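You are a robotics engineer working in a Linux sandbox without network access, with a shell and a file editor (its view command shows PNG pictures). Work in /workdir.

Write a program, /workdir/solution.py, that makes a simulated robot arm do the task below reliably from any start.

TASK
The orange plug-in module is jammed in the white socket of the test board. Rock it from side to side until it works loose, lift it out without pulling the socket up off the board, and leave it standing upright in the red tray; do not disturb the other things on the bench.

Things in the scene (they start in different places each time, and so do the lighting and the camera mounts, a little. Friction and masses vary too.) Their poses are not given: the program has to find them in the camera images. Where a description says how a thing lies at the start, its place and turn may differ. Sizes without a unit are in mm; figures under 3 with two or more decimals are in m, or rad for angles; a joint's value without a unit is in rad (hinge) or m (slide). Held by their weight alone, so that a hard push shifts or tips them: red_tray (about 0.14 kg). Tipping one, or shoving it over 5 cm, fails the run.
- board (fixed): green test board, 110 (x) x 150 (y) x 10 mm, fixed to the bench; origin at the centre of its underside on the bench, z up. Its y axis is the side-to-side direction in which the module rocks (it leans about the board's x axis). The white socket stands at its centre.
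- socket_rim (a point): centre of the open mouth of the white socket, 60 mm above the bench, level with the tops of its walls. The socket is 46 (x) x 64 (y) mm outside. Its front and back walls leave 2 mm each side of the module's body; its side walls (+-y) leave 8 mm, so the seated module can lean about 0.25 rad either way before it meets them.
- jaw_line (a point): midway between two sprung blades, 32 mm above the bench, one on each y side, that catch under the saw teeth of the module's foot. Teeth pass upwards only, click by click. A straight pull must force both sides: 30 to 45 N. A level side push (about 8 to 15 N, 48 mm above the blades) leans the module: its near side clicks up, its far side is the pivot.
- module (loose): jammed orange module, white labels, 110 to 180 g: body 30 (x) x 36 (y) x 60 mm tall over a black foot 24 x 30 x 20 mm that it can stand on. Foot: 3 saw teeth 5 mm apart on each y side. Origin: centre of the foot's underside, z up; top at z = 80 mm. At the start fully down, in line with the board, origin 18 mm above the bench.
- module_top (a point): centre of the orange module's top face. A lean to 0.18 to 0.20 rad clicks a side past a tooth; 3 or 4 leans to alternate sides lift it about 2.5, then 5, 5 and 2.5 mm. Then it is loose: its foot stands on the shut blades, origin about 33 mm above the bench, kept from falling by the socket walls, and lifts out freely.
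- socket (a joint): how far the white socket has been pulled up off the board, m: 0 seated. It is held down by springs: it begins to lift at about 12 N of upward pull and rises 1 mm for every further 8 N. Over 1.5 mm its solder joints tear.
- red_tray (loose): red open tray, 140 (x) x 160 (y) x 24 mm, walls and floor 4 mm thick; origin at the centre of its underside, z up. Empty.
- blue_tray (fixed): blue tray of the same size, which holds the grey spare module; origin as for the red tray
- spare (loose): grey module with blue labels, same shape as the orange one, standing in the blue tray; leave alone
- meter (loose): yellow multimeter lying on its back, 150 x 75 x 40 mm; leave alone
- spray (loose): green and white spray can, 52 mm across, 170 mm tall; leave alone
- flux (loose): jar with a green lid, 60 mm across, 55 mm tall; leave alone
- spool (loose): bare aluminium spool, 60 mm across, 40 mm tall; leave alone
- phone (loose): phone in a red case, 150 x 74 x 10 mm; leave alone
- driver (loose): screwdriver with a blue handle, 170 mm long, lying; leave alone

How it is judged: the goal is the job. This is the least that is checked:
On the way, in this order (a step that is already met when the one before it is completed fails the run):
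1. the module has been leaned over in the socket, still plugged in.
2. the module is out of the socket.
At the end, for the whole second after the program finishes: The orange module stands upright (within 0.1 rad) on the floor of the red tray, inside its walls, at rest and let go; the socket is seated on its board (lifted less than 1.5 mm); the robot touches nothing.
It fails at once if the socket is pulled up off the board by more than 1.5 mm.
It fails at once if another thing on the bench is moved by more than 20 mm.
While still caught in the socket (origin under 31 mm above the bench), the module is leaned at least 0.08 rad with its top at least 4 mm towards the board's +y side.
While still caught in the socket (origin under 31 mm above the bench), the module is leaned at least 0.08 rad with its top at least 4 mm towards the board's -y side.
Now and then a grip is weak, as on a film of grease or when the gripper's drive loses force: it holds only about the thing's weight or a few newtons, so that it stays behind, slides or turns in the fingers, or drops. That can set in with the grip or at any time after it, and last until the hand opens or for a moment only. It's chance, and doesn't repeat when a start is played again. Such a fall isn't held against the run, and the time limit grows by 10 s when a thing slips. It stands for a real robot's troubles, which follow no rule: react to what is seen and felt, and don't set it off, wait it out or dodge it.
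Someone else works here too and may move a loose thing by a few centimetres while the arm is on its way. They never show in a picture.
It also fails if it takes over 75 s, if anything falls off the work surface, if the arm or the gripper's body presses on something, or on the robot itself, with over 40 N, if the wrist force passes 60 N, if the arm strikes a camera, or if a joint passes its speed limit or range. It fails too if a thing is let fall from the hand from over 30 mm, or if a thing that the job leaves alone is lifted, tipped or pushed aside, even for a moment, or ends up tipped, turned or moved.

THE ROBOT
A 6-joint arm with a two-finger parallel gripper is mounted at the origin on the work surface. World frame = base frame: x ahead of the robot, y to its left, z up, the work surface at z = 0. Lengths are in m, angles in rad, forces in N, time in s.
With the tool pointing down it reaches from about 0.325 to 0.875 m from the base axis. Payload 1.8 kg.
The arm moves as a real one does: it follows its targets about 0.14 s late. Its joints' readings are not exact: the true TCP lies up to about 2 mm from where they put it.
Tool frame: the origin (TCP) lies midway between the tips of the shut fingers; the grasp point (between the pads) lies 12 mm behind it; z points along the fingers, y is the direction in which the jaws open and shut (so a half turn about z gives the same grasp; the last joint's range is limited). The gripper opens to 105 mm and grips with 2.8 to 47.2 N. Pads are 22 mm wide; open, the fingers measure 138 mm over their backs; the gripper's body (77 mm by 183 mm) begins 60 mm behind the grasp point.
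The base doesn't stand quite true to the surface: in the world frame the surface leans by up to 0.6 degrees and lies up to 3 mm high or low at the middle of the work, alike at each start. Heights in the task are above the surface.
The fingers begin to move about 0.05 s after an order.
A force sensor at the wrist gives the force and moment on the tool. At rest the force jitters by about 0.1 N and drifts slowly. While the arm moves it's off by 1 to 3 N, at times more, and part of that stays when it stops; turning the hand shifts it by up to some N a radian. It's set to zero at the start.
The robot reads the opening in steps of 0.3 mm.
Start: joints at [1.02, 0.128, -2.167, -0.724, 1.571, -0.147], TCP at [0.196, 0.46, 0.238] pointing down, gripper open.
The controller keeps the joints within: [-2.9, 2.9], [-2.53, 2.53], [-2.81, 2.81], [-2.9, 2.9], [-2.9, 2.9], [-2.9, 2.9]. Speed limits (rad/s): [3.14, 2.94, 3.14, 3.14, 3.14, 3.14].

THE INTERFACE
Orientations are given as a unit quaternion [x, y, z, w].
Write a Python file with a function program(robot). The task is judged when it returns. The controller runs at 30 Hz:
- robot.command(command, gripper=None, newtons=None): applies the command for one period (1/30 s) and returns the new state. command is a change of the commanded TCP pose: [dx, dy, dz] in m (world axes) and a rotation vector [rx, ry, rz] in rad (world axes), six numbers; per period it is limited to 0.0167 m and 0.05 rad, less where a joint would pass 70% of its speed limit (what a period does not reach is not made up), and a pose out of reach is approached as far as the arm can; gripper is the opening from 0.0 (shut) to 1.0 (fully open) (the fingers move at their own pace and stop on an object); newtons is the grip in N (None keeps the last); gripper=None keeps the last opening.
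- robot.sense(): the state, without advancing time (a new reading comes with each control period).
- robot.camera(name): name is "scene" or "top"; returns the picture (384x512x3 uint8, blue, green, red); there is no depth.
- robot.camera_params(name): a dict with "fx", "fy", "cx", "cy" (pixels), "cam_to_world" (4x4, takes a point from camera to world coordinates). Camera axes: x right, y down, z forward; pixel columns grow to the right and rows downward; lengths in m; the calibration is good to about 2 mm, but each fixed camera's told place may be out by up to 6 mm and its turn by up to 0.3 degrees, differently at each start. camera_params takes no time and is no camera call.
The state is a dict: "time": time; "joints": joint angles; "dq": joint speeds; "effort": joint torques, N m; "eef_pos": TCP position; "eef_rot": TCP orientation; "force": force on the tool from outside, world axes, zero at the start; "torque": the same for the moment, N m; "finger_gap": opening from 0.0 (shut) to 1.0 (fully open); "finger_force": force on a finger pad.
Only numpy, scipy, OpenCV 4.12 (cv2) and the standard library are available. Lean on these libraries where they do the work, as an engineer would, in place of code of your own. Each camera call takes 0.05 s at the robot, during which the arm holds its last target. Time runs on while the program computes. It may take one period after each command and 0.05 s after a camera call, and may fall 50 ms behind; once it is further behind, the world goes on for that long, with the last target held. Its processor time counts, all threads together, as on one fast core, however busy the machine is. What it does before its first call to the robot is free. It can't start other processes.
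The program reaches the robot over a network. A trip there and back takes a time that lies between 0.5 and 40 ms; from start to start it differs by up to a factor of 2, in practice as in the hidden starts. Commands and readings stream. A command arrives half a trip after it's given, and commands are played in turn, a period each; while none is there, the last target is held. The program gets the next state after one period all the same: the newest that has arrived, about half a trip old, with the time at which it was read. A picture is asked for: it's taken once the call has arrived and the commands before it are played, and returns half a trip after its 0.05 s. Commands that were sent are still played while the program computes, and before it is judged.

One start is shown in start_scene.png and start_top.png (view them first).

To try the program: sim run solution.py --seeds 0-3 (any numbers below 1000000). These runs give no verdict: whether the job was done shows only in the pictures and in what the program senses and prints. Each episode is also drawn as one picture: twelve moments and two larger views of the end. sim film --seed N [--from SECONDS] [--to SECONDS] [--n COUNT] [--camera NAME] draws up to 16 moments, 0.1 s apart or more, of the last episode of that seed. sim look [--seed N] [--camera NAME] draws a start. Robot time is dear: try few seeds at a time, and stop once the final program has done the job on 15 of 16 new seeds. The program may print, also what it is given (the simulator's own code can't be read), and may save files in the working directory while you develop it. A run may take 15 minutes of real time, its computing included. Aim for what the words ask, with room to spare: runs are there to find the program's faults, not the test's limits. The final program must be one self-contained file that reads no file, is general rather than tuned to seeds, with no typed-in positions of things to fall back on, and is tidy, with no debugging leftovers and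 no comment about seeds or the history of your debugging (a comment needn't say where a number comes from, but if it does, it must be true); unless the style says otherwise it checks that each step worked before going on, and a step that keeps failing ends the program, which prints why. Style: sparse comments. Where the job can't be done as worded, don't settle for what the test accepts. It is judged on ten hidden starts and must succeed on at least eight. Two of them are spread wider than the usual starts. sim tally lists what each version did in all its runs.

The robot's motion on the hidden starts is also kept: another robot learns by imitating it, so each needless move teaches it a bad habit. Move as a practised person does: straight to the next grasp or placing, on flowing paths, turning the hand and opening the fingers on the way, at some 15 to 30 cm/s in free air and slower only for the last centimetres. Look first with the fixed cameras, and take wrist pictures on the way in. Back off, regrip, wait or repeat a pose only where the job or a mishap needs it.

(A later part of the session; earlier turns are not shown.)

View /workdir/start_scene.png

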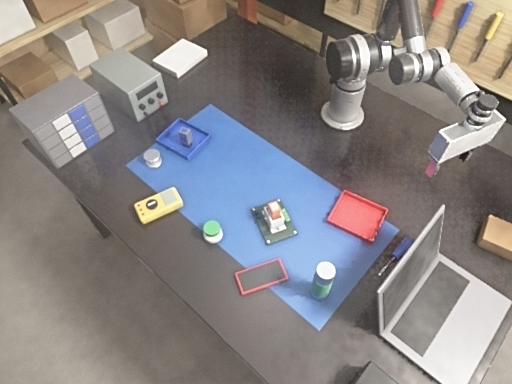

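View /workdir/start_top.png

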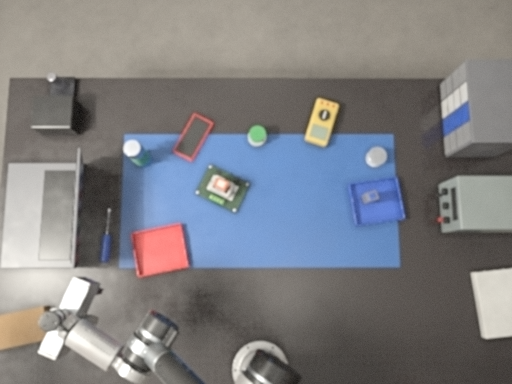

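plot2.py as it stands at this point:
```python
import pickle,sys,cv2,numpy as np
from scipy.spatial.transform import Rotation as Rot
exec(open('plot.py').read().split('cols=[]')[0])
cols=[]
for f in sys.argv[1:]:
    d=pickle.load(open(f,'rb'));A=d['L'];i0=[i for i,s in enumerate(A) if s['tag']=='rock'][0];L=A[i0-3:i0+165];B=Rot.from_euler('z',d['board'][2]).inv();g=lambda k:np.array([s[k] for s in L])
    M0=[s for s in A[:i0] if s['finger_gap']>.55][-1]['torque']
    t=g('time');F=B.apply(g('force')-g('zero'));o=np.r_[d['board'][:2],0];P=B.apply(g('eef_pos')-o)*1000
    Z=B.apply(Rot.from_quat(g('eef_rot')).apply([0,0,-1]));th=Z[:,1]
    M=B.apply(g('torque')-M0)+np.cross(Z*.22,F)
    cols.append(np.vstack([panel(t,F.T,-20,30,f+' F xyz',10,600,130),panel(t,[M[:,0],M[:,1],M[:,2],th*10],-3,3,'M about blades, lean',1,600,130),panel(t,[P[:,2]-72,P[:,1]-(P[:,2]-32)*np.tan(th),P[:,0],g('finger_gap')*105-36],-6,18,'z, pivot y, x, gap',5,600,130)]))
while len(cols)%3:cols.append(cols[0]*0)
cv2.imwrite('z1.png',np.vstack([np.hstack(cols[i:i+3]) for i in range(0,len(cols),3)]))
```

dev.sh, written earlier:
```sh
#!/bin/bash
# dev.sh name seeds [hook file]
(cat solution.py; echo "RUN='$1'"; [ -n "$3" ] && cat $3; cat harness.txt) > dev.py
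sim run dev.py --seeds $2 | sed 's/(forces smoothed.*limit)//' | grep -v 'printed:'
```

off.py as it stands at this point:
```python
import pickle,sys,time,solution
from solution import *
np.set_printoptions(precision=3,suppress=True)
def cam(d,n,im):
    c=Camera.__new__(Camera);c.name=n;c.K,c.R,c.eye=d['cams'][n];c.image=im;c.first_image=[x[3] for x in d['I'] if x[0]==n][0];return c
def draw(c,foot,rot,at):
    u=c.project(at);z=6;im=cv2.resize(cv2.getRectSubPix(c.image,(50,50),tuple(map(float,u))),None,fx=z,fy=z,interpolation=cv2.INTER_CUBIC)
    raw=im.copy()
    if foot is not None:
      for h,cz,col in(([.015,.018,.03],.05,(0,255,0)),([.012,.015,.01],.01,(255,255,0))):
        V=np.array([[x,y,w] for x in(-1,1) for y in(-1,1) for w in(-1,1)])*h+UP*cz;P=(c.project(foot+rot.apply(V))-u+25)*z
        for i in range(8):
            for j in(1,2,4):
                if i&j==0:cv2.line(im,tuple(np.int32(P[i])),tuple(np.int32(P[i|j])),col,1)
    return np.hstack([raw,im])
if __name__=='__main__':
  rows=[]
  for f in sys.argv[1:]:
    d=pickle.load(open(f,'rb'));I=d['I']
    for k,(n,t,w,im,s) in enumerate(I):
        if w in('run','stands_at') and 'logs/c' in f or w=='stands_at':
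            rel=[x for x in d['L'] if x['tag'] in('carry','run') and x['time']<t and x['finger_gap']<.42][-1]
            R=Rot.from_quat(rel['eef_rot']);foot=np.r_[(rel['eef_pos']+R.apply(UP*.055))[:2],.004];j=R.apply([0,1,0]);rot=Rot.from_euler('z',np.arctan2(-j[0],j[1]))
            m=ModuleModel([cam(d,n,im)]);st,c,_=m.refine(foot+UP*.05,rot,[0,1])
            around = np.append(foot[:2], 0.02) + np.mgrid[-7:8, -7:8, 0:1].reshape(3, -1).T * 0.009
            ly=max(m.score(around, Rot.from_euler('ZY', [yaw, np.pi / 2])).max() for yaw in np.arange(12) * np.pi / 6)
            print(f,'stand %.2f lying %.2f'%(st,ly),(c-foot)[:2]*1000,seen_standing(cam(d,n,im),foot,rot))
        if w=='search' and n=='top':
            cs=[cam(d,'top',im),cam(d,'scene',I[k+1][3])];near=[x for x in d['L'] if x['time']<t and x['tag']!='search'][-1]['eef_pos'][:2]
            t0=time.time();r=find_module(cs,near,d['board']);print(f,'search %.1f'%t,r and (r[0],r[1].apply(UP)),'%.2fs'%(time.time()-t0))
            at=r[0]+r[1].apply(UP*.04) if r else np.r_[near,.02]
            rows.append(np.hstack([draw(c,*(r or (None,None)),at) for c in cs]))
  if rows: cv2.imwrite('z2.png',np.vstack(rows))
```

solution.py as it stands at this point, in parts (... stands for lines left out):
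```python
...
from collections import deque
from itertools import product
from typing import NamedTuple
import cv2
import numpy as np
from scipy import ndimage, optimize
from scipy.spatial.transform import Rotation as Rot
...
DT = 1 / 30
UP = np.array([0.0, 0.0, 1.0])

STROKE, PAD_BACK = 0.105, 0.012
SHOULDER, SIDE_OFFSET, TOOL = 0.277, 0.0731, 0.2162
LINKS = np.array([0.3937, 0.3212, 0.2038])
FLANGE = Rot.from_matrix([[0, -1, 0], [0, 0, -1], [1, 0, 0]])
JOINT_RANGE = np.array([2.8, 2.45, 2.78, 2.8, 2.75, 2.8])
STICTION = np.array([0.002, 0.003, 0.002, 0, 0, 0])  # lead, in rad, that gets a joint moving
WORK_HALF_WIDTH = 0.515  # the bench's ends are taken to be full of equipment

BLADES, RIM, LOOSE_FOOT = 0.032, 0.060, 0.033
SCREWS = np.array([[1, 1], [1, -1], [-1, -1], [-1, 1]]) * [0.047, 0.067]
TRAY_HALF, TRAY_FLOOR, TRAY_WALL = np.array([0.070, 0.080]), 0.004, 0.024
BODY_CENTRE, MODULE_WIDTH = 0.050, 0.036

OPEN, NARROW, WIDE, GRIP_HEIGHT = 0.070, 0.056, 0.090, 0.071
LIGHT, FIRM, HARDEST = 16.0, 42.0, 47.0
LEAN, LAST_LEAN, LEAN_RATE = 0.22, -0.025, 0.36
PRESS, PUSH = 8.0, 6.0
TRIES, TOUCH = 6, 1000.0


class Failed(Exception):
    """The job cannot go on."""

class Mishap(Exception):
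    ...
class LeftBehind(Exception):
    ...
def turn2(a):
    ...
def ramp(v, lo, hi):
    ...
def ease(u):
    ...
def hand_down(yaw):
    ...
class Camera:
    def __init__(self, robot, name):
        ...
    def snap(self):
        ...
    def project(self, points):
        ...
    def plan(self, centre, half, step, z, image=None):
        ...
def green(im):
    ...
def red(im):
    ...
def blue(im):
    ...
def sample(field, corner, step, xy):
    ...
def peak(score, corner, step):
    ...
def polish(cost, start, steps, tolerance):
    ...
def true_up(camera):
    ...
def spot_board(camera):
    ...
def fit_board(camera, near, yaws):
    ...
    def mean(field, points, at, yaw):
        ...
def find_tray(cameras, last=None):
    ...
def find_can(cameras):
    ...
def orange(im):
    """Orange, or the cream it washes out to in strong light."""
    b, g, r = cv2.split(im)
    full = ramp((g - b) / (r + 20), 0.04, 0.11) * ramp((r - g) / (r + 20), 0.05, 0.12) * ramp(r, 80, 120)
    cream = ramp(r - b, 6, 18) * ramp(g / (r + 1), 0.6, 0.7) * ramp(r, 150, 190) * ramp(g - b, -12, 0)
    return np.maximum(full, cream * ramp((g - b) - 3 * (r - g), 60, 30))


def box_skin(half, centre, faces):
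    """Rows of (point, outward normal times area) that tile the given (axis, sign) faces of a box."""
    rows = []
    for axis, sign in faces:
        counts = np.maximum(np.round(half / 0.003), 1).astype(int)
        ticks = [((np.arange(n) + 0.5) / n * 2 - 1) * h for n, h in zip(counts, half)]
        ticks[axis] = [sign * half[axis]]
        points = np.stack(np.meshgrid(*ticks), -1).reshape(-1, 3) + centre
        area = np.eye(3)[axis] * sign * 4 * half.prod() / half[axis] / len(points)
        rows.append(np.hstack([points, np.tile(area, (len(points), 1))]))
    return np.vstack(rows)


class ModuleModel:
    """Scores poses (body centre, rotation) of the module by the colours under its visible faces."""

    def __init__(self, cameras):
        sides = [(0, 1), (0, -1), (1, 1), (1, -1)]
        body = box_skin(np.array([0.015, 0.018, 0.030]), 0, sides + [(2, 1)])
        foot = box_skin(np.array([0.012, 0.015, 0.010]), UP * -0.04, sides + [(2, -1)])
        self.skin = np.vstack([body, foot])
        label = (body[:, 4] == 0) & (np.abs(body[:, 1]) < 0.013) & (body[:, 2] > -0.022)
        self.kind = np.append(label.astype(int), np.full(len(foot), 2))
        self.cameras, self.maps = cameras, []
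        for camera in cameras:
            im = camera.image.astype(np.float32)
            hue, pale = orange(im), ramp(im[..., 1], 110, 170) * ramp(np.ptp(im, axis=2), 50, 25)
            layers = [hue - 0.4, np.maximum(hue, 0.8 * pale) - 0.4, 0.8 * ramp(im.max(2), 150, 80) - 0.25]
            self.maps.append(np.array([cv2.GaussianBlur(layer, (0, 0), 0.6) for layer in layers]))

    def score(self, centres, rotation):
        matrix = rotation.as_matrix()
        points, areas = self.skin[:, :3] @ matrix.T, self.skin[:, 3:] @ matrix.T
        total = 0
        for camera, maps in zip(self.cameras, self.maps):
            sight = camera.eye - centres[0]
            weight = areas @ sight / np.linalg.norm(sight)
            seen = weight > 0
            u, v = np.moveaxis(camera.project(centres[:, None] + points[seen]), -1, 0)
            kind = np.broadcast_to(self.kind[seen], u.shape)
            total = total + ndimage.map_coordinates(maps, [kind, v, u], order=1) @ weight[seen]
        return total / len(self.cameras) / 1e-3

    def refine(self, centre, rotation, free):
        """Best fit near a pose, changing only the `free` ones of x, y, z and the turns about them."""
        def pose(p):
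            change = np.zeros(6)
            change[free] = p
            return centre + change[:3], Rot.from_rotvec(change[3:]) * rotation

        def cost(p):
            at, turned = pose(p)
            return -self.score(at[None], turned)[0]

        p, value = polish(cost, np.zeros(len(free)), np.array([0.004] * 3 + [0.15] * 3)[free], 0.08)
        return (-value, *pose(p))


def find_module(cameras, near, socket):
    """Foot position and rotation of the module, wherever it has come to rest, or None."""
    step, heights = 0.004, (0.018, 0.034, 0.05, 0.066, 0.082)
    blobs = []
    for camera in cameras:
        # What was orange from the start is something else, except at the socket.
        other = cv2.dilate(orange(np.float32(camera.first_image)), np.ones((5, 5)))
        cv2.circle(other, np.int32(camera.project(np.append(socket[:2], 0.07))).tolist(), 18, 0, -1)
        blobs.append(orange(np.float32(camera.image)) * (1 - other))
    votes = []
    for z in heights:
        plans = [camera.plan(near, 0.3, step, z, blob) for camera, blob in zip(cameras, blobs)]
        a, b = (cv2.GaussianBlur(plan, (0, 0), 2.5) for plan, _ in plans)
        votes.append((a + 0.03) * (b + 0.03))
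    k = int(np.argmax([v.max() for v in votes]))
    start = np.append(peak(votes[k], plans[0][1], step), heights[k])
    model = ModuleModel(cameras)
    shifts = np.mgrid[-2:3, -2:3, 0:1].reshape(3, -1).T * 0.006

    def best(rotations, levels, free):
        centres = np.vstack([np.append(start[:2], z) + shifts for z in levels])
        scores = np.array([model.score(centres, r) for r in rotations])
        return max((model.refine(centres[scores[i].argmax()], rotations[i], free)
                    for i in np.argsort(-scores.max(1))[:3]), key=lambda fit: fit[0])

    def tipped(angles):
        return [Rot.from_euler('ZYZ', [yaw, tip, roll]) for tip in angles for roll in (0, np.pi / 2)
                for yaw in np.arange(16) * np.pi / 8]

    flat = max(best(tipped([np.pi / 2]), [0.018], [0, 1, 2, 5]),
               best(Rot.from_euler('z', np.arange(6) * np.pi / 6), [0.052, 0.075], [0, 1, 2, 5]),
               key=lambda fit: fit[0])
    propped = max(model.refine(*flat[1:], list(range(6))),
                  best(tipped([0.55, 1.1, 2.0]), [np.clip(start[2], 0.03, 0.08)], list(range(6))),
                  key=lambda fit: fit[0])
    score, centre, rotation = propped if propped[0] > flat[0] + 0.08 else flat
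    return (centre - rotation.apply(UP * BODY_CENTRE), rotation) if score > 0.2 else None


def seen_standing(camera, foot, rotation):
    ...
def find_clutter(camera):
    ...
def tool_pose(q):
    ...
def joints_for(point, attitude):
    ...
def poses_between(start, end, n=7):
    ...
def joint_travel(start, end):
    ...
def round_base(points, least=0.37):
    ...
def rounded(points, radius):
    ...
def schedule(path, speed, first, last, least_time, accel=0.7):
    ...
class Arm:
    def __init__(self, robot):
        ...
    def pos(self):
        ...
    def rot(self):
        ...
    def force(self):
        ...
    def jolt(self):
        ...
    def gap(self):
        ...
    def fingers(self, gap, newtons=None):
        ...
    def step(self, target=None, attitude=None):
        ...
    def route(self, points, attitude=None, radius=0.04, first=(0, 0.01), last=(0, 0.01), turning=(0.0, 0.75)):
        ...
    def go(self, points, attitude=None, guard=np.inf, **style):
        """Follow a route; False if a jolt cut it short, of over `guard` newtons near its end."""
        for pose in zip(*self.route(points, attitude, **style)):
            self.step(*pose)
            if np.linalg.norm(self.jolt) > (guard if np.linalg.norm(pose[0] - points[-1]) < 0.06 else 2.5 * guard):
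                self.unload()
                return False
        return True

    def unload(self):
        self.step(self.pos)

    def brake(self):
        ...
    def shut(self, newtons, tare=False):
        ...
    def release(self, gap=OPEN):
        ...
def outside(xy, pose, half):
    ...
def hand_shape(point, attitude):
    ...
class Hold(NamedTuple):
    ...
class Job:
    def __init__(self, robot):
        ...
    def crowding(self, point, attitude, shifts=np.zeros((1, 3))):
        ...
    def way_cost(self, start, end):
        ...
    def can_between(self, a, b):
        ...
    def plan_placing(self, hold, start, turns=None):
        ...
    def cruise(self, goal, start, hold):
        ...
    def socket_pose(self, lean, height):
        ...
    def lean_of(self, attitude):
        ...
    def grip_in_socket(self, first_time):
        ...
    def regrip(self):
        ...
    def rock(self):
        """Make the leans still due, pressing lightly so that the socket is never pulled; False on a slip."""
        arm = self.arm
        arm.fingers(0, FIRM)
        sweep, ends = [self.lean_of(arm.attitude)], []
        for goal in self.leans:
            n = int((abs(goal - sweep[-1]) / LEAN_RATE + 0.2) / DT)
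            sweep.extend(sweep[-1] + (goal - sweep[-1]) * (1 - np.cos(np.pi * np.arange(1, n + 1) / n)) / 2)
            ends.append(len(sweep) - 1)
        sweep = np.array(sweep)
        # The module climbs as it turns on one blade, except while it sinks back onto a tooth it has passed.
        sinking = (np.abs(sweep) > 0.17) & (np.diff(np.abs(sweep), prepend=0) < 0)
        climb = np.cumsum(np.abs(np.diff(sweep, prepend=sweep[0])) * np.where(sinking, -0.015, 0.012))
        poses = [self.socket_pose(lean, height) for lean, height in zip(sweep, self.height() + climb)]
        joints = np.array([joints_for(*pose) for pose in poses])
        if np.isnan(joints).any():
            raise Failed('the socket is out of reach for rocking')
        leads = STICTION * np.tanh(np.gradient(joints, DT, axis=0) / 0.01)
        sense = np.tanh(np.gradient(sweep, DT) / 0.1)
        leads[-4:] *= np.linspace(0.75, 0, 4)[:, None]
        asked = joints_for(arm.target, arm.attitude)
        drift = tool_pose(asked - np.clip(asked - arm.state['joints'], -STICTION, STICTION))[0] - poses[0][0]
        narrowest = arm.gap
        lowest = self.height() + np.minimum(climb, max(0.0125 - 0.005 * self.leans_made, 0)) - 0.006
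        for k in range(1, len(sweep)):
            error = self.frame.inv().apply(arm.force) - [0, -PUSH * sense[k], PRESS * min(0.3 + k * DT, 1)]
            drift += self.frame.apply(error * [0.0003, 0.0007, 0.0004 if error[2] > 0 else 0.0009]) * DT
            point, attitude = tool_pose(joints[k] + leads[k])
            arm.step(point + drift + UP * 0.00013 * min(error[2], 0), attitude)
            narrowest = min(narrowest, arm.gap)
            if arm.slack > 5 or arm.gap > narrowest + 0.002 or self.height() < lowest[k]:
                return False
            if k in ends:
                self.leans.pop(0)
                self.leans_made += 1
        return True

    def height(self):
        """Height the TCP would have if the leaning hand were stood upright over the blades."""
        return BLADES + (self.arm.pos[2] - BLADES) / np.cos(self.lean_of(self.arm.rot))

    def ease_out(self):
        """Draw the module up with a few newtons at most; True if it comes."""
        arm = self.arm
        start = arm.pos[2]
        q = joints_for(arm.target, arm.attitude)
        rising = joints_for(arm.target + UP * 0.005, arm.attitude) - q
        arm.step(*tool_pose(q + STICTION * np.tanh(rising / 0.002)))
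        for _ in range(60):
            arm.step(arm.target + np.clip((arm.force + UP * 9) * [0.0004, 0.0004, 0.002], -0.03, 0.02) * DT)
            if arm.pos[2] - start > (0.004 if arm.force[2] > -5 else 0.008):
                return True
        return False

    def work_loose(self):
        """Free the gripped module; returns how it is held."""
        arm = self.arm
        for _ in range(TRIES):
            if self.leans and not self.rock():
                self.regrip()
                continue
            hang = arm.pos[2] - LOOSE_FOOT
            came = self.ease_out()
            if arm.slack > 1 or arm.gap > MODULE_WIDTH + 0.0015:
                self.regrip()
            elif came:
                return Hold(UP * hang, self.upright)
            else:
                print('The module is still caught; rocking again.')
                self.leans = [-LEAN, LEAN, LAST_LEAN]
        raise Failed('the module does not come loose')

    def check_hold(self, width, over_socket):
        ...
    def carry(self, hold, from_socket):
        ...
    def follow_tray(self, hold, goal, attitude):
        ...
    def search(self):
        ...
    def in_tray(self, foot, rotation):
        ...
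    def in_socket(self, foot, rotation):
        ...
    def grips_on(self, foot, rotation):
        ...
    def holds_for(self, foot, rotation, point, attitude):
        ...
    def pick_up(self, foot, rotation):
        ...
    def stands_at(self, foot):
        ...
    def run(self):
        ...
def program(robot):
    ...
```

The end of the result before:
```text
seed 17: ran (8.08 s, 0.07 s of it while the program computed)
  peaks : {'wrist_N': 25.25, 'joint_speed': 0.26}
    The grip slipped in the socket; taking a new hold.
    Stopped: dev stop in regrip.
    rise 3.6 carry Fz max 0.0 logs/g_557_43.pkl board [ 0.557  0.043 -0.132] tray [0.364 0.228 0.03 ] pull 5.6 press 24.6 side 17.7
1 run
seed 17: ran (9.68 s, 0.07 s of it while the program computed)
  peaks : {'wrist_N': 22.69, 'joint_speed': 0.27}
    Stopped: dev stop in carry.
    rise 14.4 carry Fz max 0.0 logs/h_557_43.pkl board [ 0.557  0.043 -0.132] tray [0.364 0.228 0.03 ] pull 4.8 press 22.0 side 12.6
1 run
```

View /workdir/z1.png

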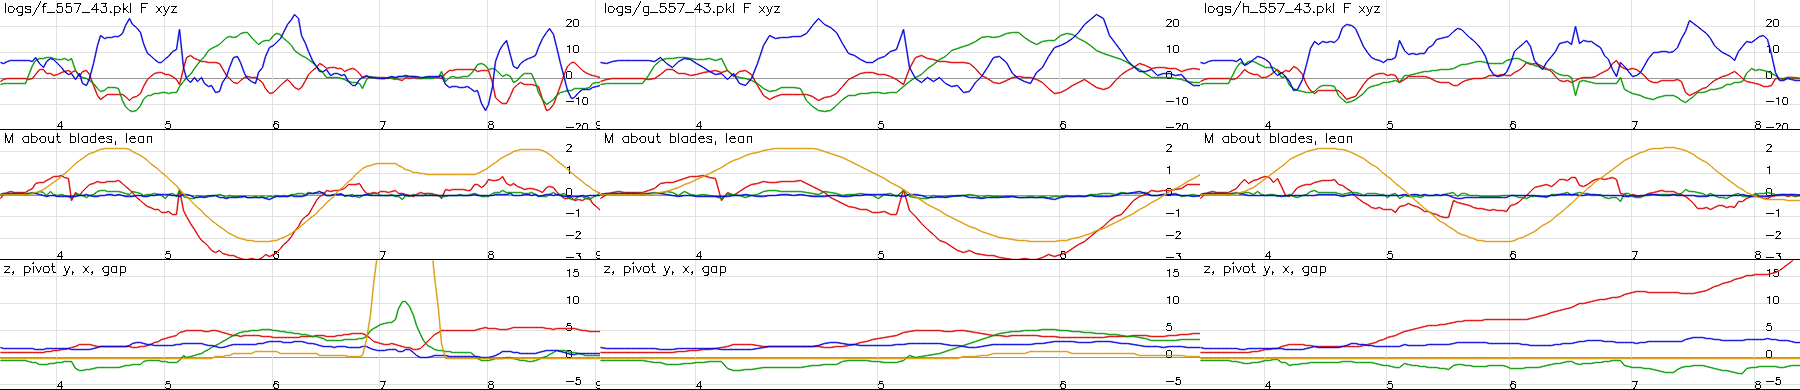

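```bash
cd /workdir; cat > jam.txt <<'E'
class Jam(Exception): pass
def moment(j):
    a=j.arm; return (a.state['torque']-j.m0+np.cross(a.rot.apply(UP*-.22),a.force))@-j.axis
def hook(s,tag,c,g,n):
    j=s.job
    if not hasattr(j,'m0') and g==0 and j.arm.gap<.06: j.m0=j.arm.state['torque'].copy()
    if tag=='rock' and abs(moment(j))>1.7 and not hasattr(j,'jam'): j.jam=1; raise Jam
    return c,g,n
def servo(self,goal,fy,fz,T,name):
    arm=self.arm;a0=self.lean_of(arm.attitude);h=self.height();drift=arm.target-self.socket_pose(a0,h)[0];n=int(T*30)
    for k in range(1,n+1):
        e=self.frame.inv().apply(arm.force)-[0,fy,fz];drift+=self.frame.apply(np.clip(e*[.0003,.001,.0006],-.015,.015))*DT
        p,r=self.socket_pose(a0+(goal-a0)*ease(k/n*1.2),h);arm.step(p+drift,r)
        if abs(moment(self))>2 and abs(goal)>.1:break
    P=self.frame.inv().apply(arm.pos-np.append(self.board[:2],0))*1000;th=self.lean_of(arm.rot)
    print(name,'t %.1f th %.3f h %.1f piv %.1f M %.2f'%(arm.state['time'],th,self.height()*1000,P[1]-(P[2]-32)*np.tan(th),moment(self)),self.frame.inv().apply(arm.force).round(1))
    return abs(moment(self))<2
def work_loose(self):
    try: self.rock()
    except Jam:
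        for name,th,fy,fz in (('push with',.04,20,4),('hard push with',.08,32,0),('press',.05,0,30),('push against',.04,-20,4),('pull',.05,15,-10)):
            servo(self,th,fy,fz,1.8,name)
            if servo(self,-.2,max(fy,8),4,1.5,'  try'): break
    raise Failed('done')
Job.servo=servo;Job.work_loose=work_loose
E
(cat v1.py; echo "RUN='j'"; cat jam.txt harness.txt) > dev.py; sim run dev.py --seeds 17
```

```text
seed 17: ran (17.65 s, 0.07 s of it while the program computed)
  peaks (forces smoothed over 0.04 s; joint_speed as a share of its limit): {'wrist_N': 42.93, 'joint_speed': 0.26}
  printed:
    push with t 7.1 th 0.023 h 77.0 piv -0.5 M 0.29 [-1.8 18.6 15. ]
      try t 7.9 th -0.089 h 77.2 piv 0.2 M -2.18 [ 4.9 23.   1.1]
    hard push with t 9.7 th 0.056 h 77.9 piv -2.9 M 0.32 [ 3.5 29.2  0.4]
      try t 10.4 th -0.078 h 77.6 piv -1.3 M -2.11 [ 4.8 37.4 -8.2]
    press t 12.2 th 0.046 h 76.7 piv -0.3 M 0.38 [-7.7  0.2 28.7]
      try t 13.0 th -0.087 h 76.9 piv 0.9 M -2.15 [ 5.8 12.5  8. ]
    push against t 14.8 th 0.052 h 77.1 piv 5.8 M -0.07 [ -1.5 -18.7   6.3]
      try t 16.3 th -0.201 h 74.9 piv 1.3 M -0.50 [-5.8  6.5  6.6]
    Stopped: done.
    rise 4.0 carry Fz max 0.0 logs/j_557_43.pkl board [ 0.557  0.043 -0.132] tray [0.364 0.228 0.03 ] pull 3.0 press 23.0 side 15.1
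seed 17 drawn, picture: /workdir/pics/film_56_17.png
1 run
```

```bash
cd /workdir; python3 - <<'E'
s=open('solution.py').read()
def rep(a,b):
    global s
    assert s.count(a)==1,(a,s.count(a))
    s=s.replace(a,b)
rep("PRESS, PUSH = 8.0, 6.0","PRESS, PUSH, PUSH_LEAD = 8.0, 9.0, 0.0035")
rep("        sense = np.tanh(np.gradient(sweep, DT) / 0.1)\n","""        sense = np.tanh(np.gradient(sweep, DT) / 0.12)
        across = self.frame.apply([0, PUSH_LEAD, 0])
""")
rep("arm.step(point + drift + UP","arm.step(point + drift + across * sense[k] + UP")
rep("[0.0003, 0.0007, 0.0004 if","[0.0003, 0.0004, 0.0004 if")
open('solution.py','w').write(s)
E
rm logs/h_*; ./dev.sh h 14-19 short.txt | grep -v drawn; python3 plot2.py logs/h_*
```

View /workdir/z1.png

```text
seed 14: ran (10.17 s, 0.07 s of it while the program computed)
  peaks : {'wrist_N': 30.46, 'joint_speed': 0.23}
    Stopped: dev stop in carry.
    rise 14.2 carry Fz max 0.0 logs/h_543_-123.pkl board [ 0.543 -0.123  0.363] tray [ 0.4    0.424 -0.27 ] pull 6.4 press 31.9 side 11.5
seed 15: ran (9.93 s, 0.06 s of it while the program computed)
  peaks : {'wrist_N': 25.38, 'joint_speed': 0.23}
    Stopped: dev stop in carry.
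    rise 14.3 carry Fz max 0.0 logs/h_550_-66.pkl board [ 0.55  -0.066 -0.452] tray [0.5  0.32 0.23] pull 4.2 press 24.1 side 10.6
seed 16: ran (9.52 s, 0.05 s of it while the program computed)
  peaks : {'wrist_N': 28.03, 'joint_speed': 0.24}; upsets: ['red_tray was moved 20 mm at 0.8 s']
    Stopped: dev stop in carry.
    rise 14.5 carry Fz max 0.0 logs/h_530_55.pkl board [ 0.53   0.055 -0.159] tray [0.352 0.308 0.13 ] pull 7.7 press 27.1 side 13.1
seed 17: ran (9.68 s, 0.07 s of it while the program computed)
  peaks : {'wrist_N': 20.79, 'joint_speed': 0.2}
    Stopped: dev stop in carry.
    rise 14.5 carry Fz max 0.0 logs/h_557_43.pkl board [ 0.557  0.043 -0.132] tray [0.364 0.228 0.03 ] pull 9.3 press 21.7 side 11.6
seed 18: ran (9.72 s, 0.07 s of it while the program computed)
  peaks : {'wrist_N': 34.04, 'joint_speed': 0.23}
    Stopped: dev stop in carry.
    rise 14.6 carry Fz max 0.0 logs/h_465_-11.pkl board [ 0.465 -0.011 -0.415] tray [0.576 0.396 0.13 ] pull 3.1 press 32.5 side 13.7
seed 19: ran (9.54 s, 0.07 s of it while the program computed)
  peaks : {'wrist_N': 30.22, 'joint_speed': 0.21}
    Stopped: dev stop in carry.
    rise 14.3 carry Fz max 0.0 logs/h_489_55.pkl board [ 0.489  0.055 -0.435] tray [0.352 0.22  0.03 ] pull 6.7 press 29.9 side 12.7
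6 run
```

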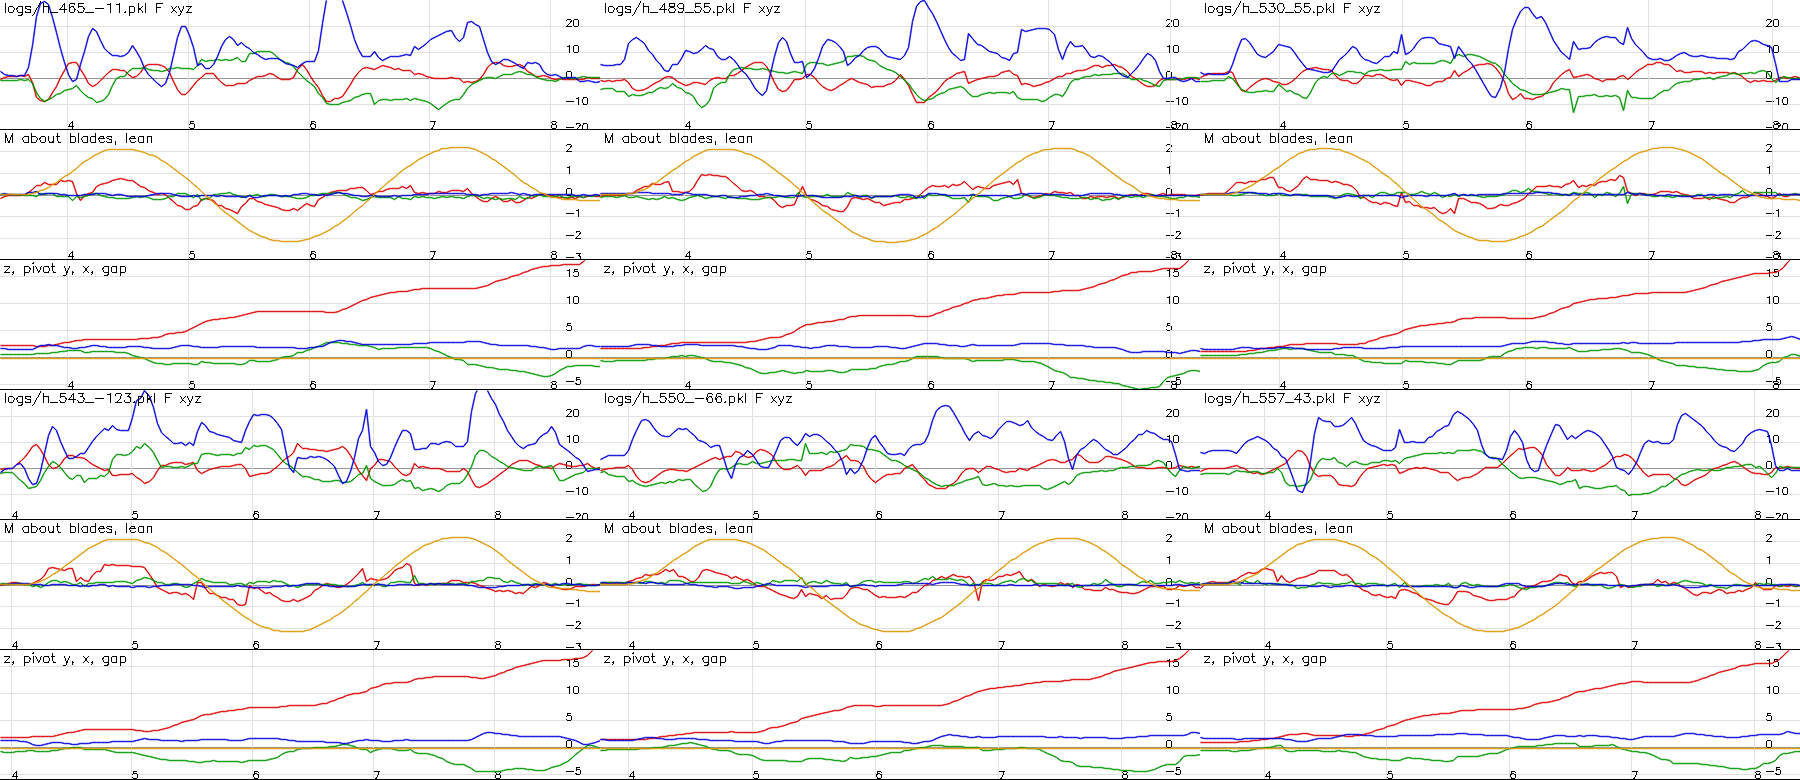

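```bash
cd /workdir; sed -i "s/for name,th,fy,fz in .*/for name,th,fy,fz in (('press+push',.04,28,28),('lean back+push',.2,30,4),('pull+push',.04,30,-14),('pull lean back',.15,10,-15),('far',-.03,42,10)):/" jam.txt; (cat v1.py; echo "RUN='j'"; cat jam.txt harness.txt) > dev.py; sim run dev.py --seeds 17
python3 - <<'E'
s=open('solution.py').read()
def rep(a,b):
    global s
    assert s.count(a)==1,(a,s.count(a))
    s=s.replace(a,b)
rep("8.0, 9.0, 0.0035","8.0, 9.0, 0.003")
rep("[0.002, 0.003, 0.002, 0, 0, 0]","[0.004, 0.003, 0.002, 0, 0, 0]")
rep("""        sense = np.tanh(np.gradient(sweep, DT) / 0.12)
        across = self.frame.apply([0, PUSH_LEAD, 0])
""","")
rep("""        joints = np.array([joints_for(*pose) for pose in poses])
""","""        # Pushing into the lean keeps the foot off the blade that is about to snap in, where it can wedge.
        sense = np.tanh(np.gradient(sweep, DT) / 0.12)
        across = self.frame.apply([0, PUSH_LEAD, 0])
        joints = np.array([joints_for(point + across * way, attitude) for (point, attitude), way in zip(poses, sense)])
""")
rep("drift + across * sense[k] + UP","drift + UP")
rep("def ease_out(self):","def ease_out(self, speed):")
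rep("""        for _ in range(60):
            arm.step(arm.target + np.clip((arm.force + UP * 9) * [0.0004, 0.0004, 0.002], -0.03, 0.02) * DT)
""","""        for _ in range(75):
            arm.step(arm.target + np.minimum((arm.force + UP * 9) * [0.0004, 0.0004, 0.002], speed) * DT)
            if arm.force[2] < -11:
                break
""")
rep("""                return True
        return False

    def work_loose""","""                return True
        arm.step(np.append(arm.target[:2], arm.pos[2] - 0.003))
        return False

    def work_loose""")
rep("""            if self.leans and not self.rock():""","""            start = self.height()
            if self.leans and not self.rock():""")
rep("came = self.ease_out()","came = self.ease_out(0.02 if self.height() > start + 0.012 else 0.008)")

# pose fit: newly dark foot, resting on something, and each camera's own small error
i=s.index("class ModuleModel");j=s.index("def find_module")
s=s[:i]+'''class ModuleModel:
    """Scores poses (body centre, rotation) of the module by the colours under its visible faces."""

    def __init__(self, cameras):
        sides = [(0, 1), (0, -1), (1, 1), (1, -1)]
        body = box_skin(np.array([0.015, 0.018, 0.030]), 0, sides + [(2, 1)])
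        foot = box_skin(np.array([0.012, 0.015, 0.010]), UP * -0.04, sides + [(2, -1)])
        self.skin = np.vstack([body, foot])
        label = (body[:, 4] == 0) & (np.abs(body[:, 1]) < 0.013) & (body[:, 2] > -0.022)
        self.kind = np.append(label.astype(int), np.full(len(foot), 2))
        self.cameras, self.maps = cameras, []
        for camera in cameras:
            im = np.float32(camera.image)
            hue, pale = orange(im), ramp(im[..., 1], 110, 170) * ramp(np.ptp(im, axis=2), 50, 25)
            foot = black(im) * (1 - 0.75 * black(np.float32(camera.first_image)))
            layers = [hue - 0.4, np.maximum(hue, 0.8 * pale) - 0.4, foot - 0.2]
            self.maps.append(np.array([cv2.GaussianBlur(layer, (0, 0), 0.6) for layer in layers]))

    def score(self, centres, rotation, slip=0):
        """Score for each centre; `slip` is how far off the last camera is taken to see things."""
        matrix = rotation.as_matrix()
        points, areas = self.skin[:, :3] @ matrix.T, self.skin[:, 3:] @ matrix.T
        total = 0
        for camera, maps in zip(self.cameras, self.maps):
            sight = camera.eye - centres[0]
            weight = areas @ sight / np.linalg.norm(sight)
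            seen = weight > 0
            off = slip if camera is self.cameras[-1] else 0
            u, v = np.moveaxis(camera.project(centres[:, None] + points[seen] + off), -1, 0)
            kind = np.broadcast_to(self.kind[seen], u.shape)
            total = total + ndimage.map_coordinates(maps, [kind, v, u], order=1) @ weight[seen]
        return total / len(self.cameras) / 1e-3

    def refine(self, centre, rotation, free):
        """Best fit near a pose, changing only the `free` ones of x, y, z, the turns about them and the slip."""
        def unpack(p):
            change = np.zeros(8)
            change[free] = p
            return centre + change[:3], Rot.from_rotvec(change[3:6]) * rotation, np.append(change[6:], 0)

        def cost(p):
            at, turned, slip = unpack(p)
            afloat = at[2] + (self.skin[:, :3] @ turned.as_matrix()[2]).min() - TRAY_FLOOR
            unlikely = (slip @ slip + min(afloat, 0) ** 2) / 0.02 ** 2 + 0.15 * ramp(afloat, 0.003, 0.02)
            return unlikely - self.score(at[None], turned, slip)[0]

        steps = np.array([0.004] * 3 + [0.15] * 3 + [0.003] * 2)
        p, value = polish(cost, np.zeros(len(free)), steps[free], 0.08)
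        return (-value, *unpack(p)[:2])


'''+s[j:]
rep("def box_skin",'''def black(im):
    return ramp(im.max(2), 150, 90) * ramp(np.ptp(im, axis=2), 60, 30)


def box_skin''')
i=s.index("    flat = max(best(");j=s.index("    score, centre, rotation = propped")
s=s[:i]+'''    level, anyhow = [0, 1, 2, 5, 6, 7], list(range(8))
    flat = max(best(tipped([np.pi / 2]), [0.018], level),
               best(Rot.from_euler('z', np.arange(6) * np.pi / 6), [0.052, 0.075], level),
               key=lambda fit: fit[0])
    propped = max(model.refine(*flat[1:], anyhow),
                  best(tipped([0.55, 1.1, 2.0]), [np.clip(start[2], 0.03, 0.08)], anyhow),
                  key=lambda fit: fit[0])
'''+s[j:]
open('solution.py','w').write(s)
E
sed -i 's/np.vstack(rows))/np.vstack([np.hstack((rows+rows[:1])[i:i+2]) for i in range(0,len(rows),2)]))/; s/z=6;/z=4;/' off.py
python3 off.py logs/f_* logs/d_* logs/c_509* logs/c_555* logs/e_416* | grep search
```

View /workdir/z2.png

```text
seed 17: ran (9.31 s, 0.06 s of it while the program computed)
  peaks (forces smoothed over 0.04 s; joint_speed as a share of its limit): {'wrist_N': 24.58, 'joint_speed': 0.29}
  printed:
    Stopped: done.
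    rise 14.4 carry Fz max 0.0 logs/j_557_43.pkl board [ 0.557  0.043 -0.132] tray [0.364 0.228 0.03 ] pull 4.7 press 25.3 side 14.9
seed 17 drawn, picture: /workdir/pics/film_63_17.png
1 run
logs/f_514_-106.pkl search 13.4 (array([0.42 , 0.387, 0.022]), array([-0.148,  0.989,  0.   ])) 0.40s
logs/f_514_-106.pkl search 31.5 None 0.49s
logs/f_514_-106.pkl search 34.1 None 0.47s
logs/f_530_55.pkl search 12.8 (array([0.422, 0.206, 0.044]), array([-0.233,  0.937, -0.261])) 0.41s
logs/f_530_55.pkl search 26.5 (array([0.322, 0.388, 0.022]), array([ 0.498, -0.867,  0.   ])) 0.37s
logs/f_530_55.pkl search 37.8 (array([0.333, 0.391, 0.022]), array([ 0.376, -0.927,  0.   ])) 0.37s
logs/f_530_55.pkl search 49.1 (array([0.375, 0.297, 0.022]), array([-0.207,  0.978,  0.   ])) 0.39s
logs/f_543_-123.pkl search 13.3 (array([0.382, 0.258, 0.019]), array([-0.31 ,  0.951,  0.   ])) 0.46s
logs/f_543_-123.pkl search 20.2 (array([0.382, 0.258, 0.019]), array([-0.306,  0.952,  0.   ])) 0.42s
logs/f_543_-123.pkl search 34.4 (array([0.411, 0.422, 0.007]), array([0., 0., 1.])) 0.40s
logs/f_550_-66.pkl search 14.2 (array([0.511, 0.319, 0.024]), array([-0.185,  0.983, -0.   ])) 0.39s
logs/f_639_81.pkl search 12.8 (array([0.547, 0.347, 0.022]), array([0.013, 1.   , 0.   ])) 0.40s
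logs/d_416_160.pkl search 11.5 (array([0.507, 0.166, 0.021]), array([-0.365, -0.931,  0.   ])) 0.38s
logs/d_514_-106.pkl search 13.4 (array([0.416, 0.368, 0.022]), array([0.408, 0.913, 0.   ])) 0.40s
logs/d_514_-106.pkl search 21.9 (array([0.415, 0.368, 0.022]), array([0.433, 0.901, 0.   ])) 0.43s
logs/d_514_-106.pkl search 28.2 (array([0.416, 0.368, 0.022]), array([0.414, 0.91 , 0.   ])) 0.40s
logs/d_533_-13.pkl search 12.9 (array([0.557, 0.233, 0.014]), array([ 0.84 , -0.253,  0.48 ])) 0.41s
logs/d_639_81.pkl search 12.8 (array([0.578, 0.334, 0.022]), array([0.174, 0.985, 0.   ])) 0.45s
logs/c_509_108.pkl search 15.3 (array([ 0.459, -0.416,  0.007]), array([0., 0., 1.])) 0.47s
logs/c_555_-56.pkl search 14.9 (array([0.461, 0.223, 0.004]), array([0., 0., 1.])) 0.41s
logs/e_416_160.pkl search 11.6 (array([0.516, 0.22 , 0.018]), array([-0.933,  0.361,  0.   ])) 0.40s
```

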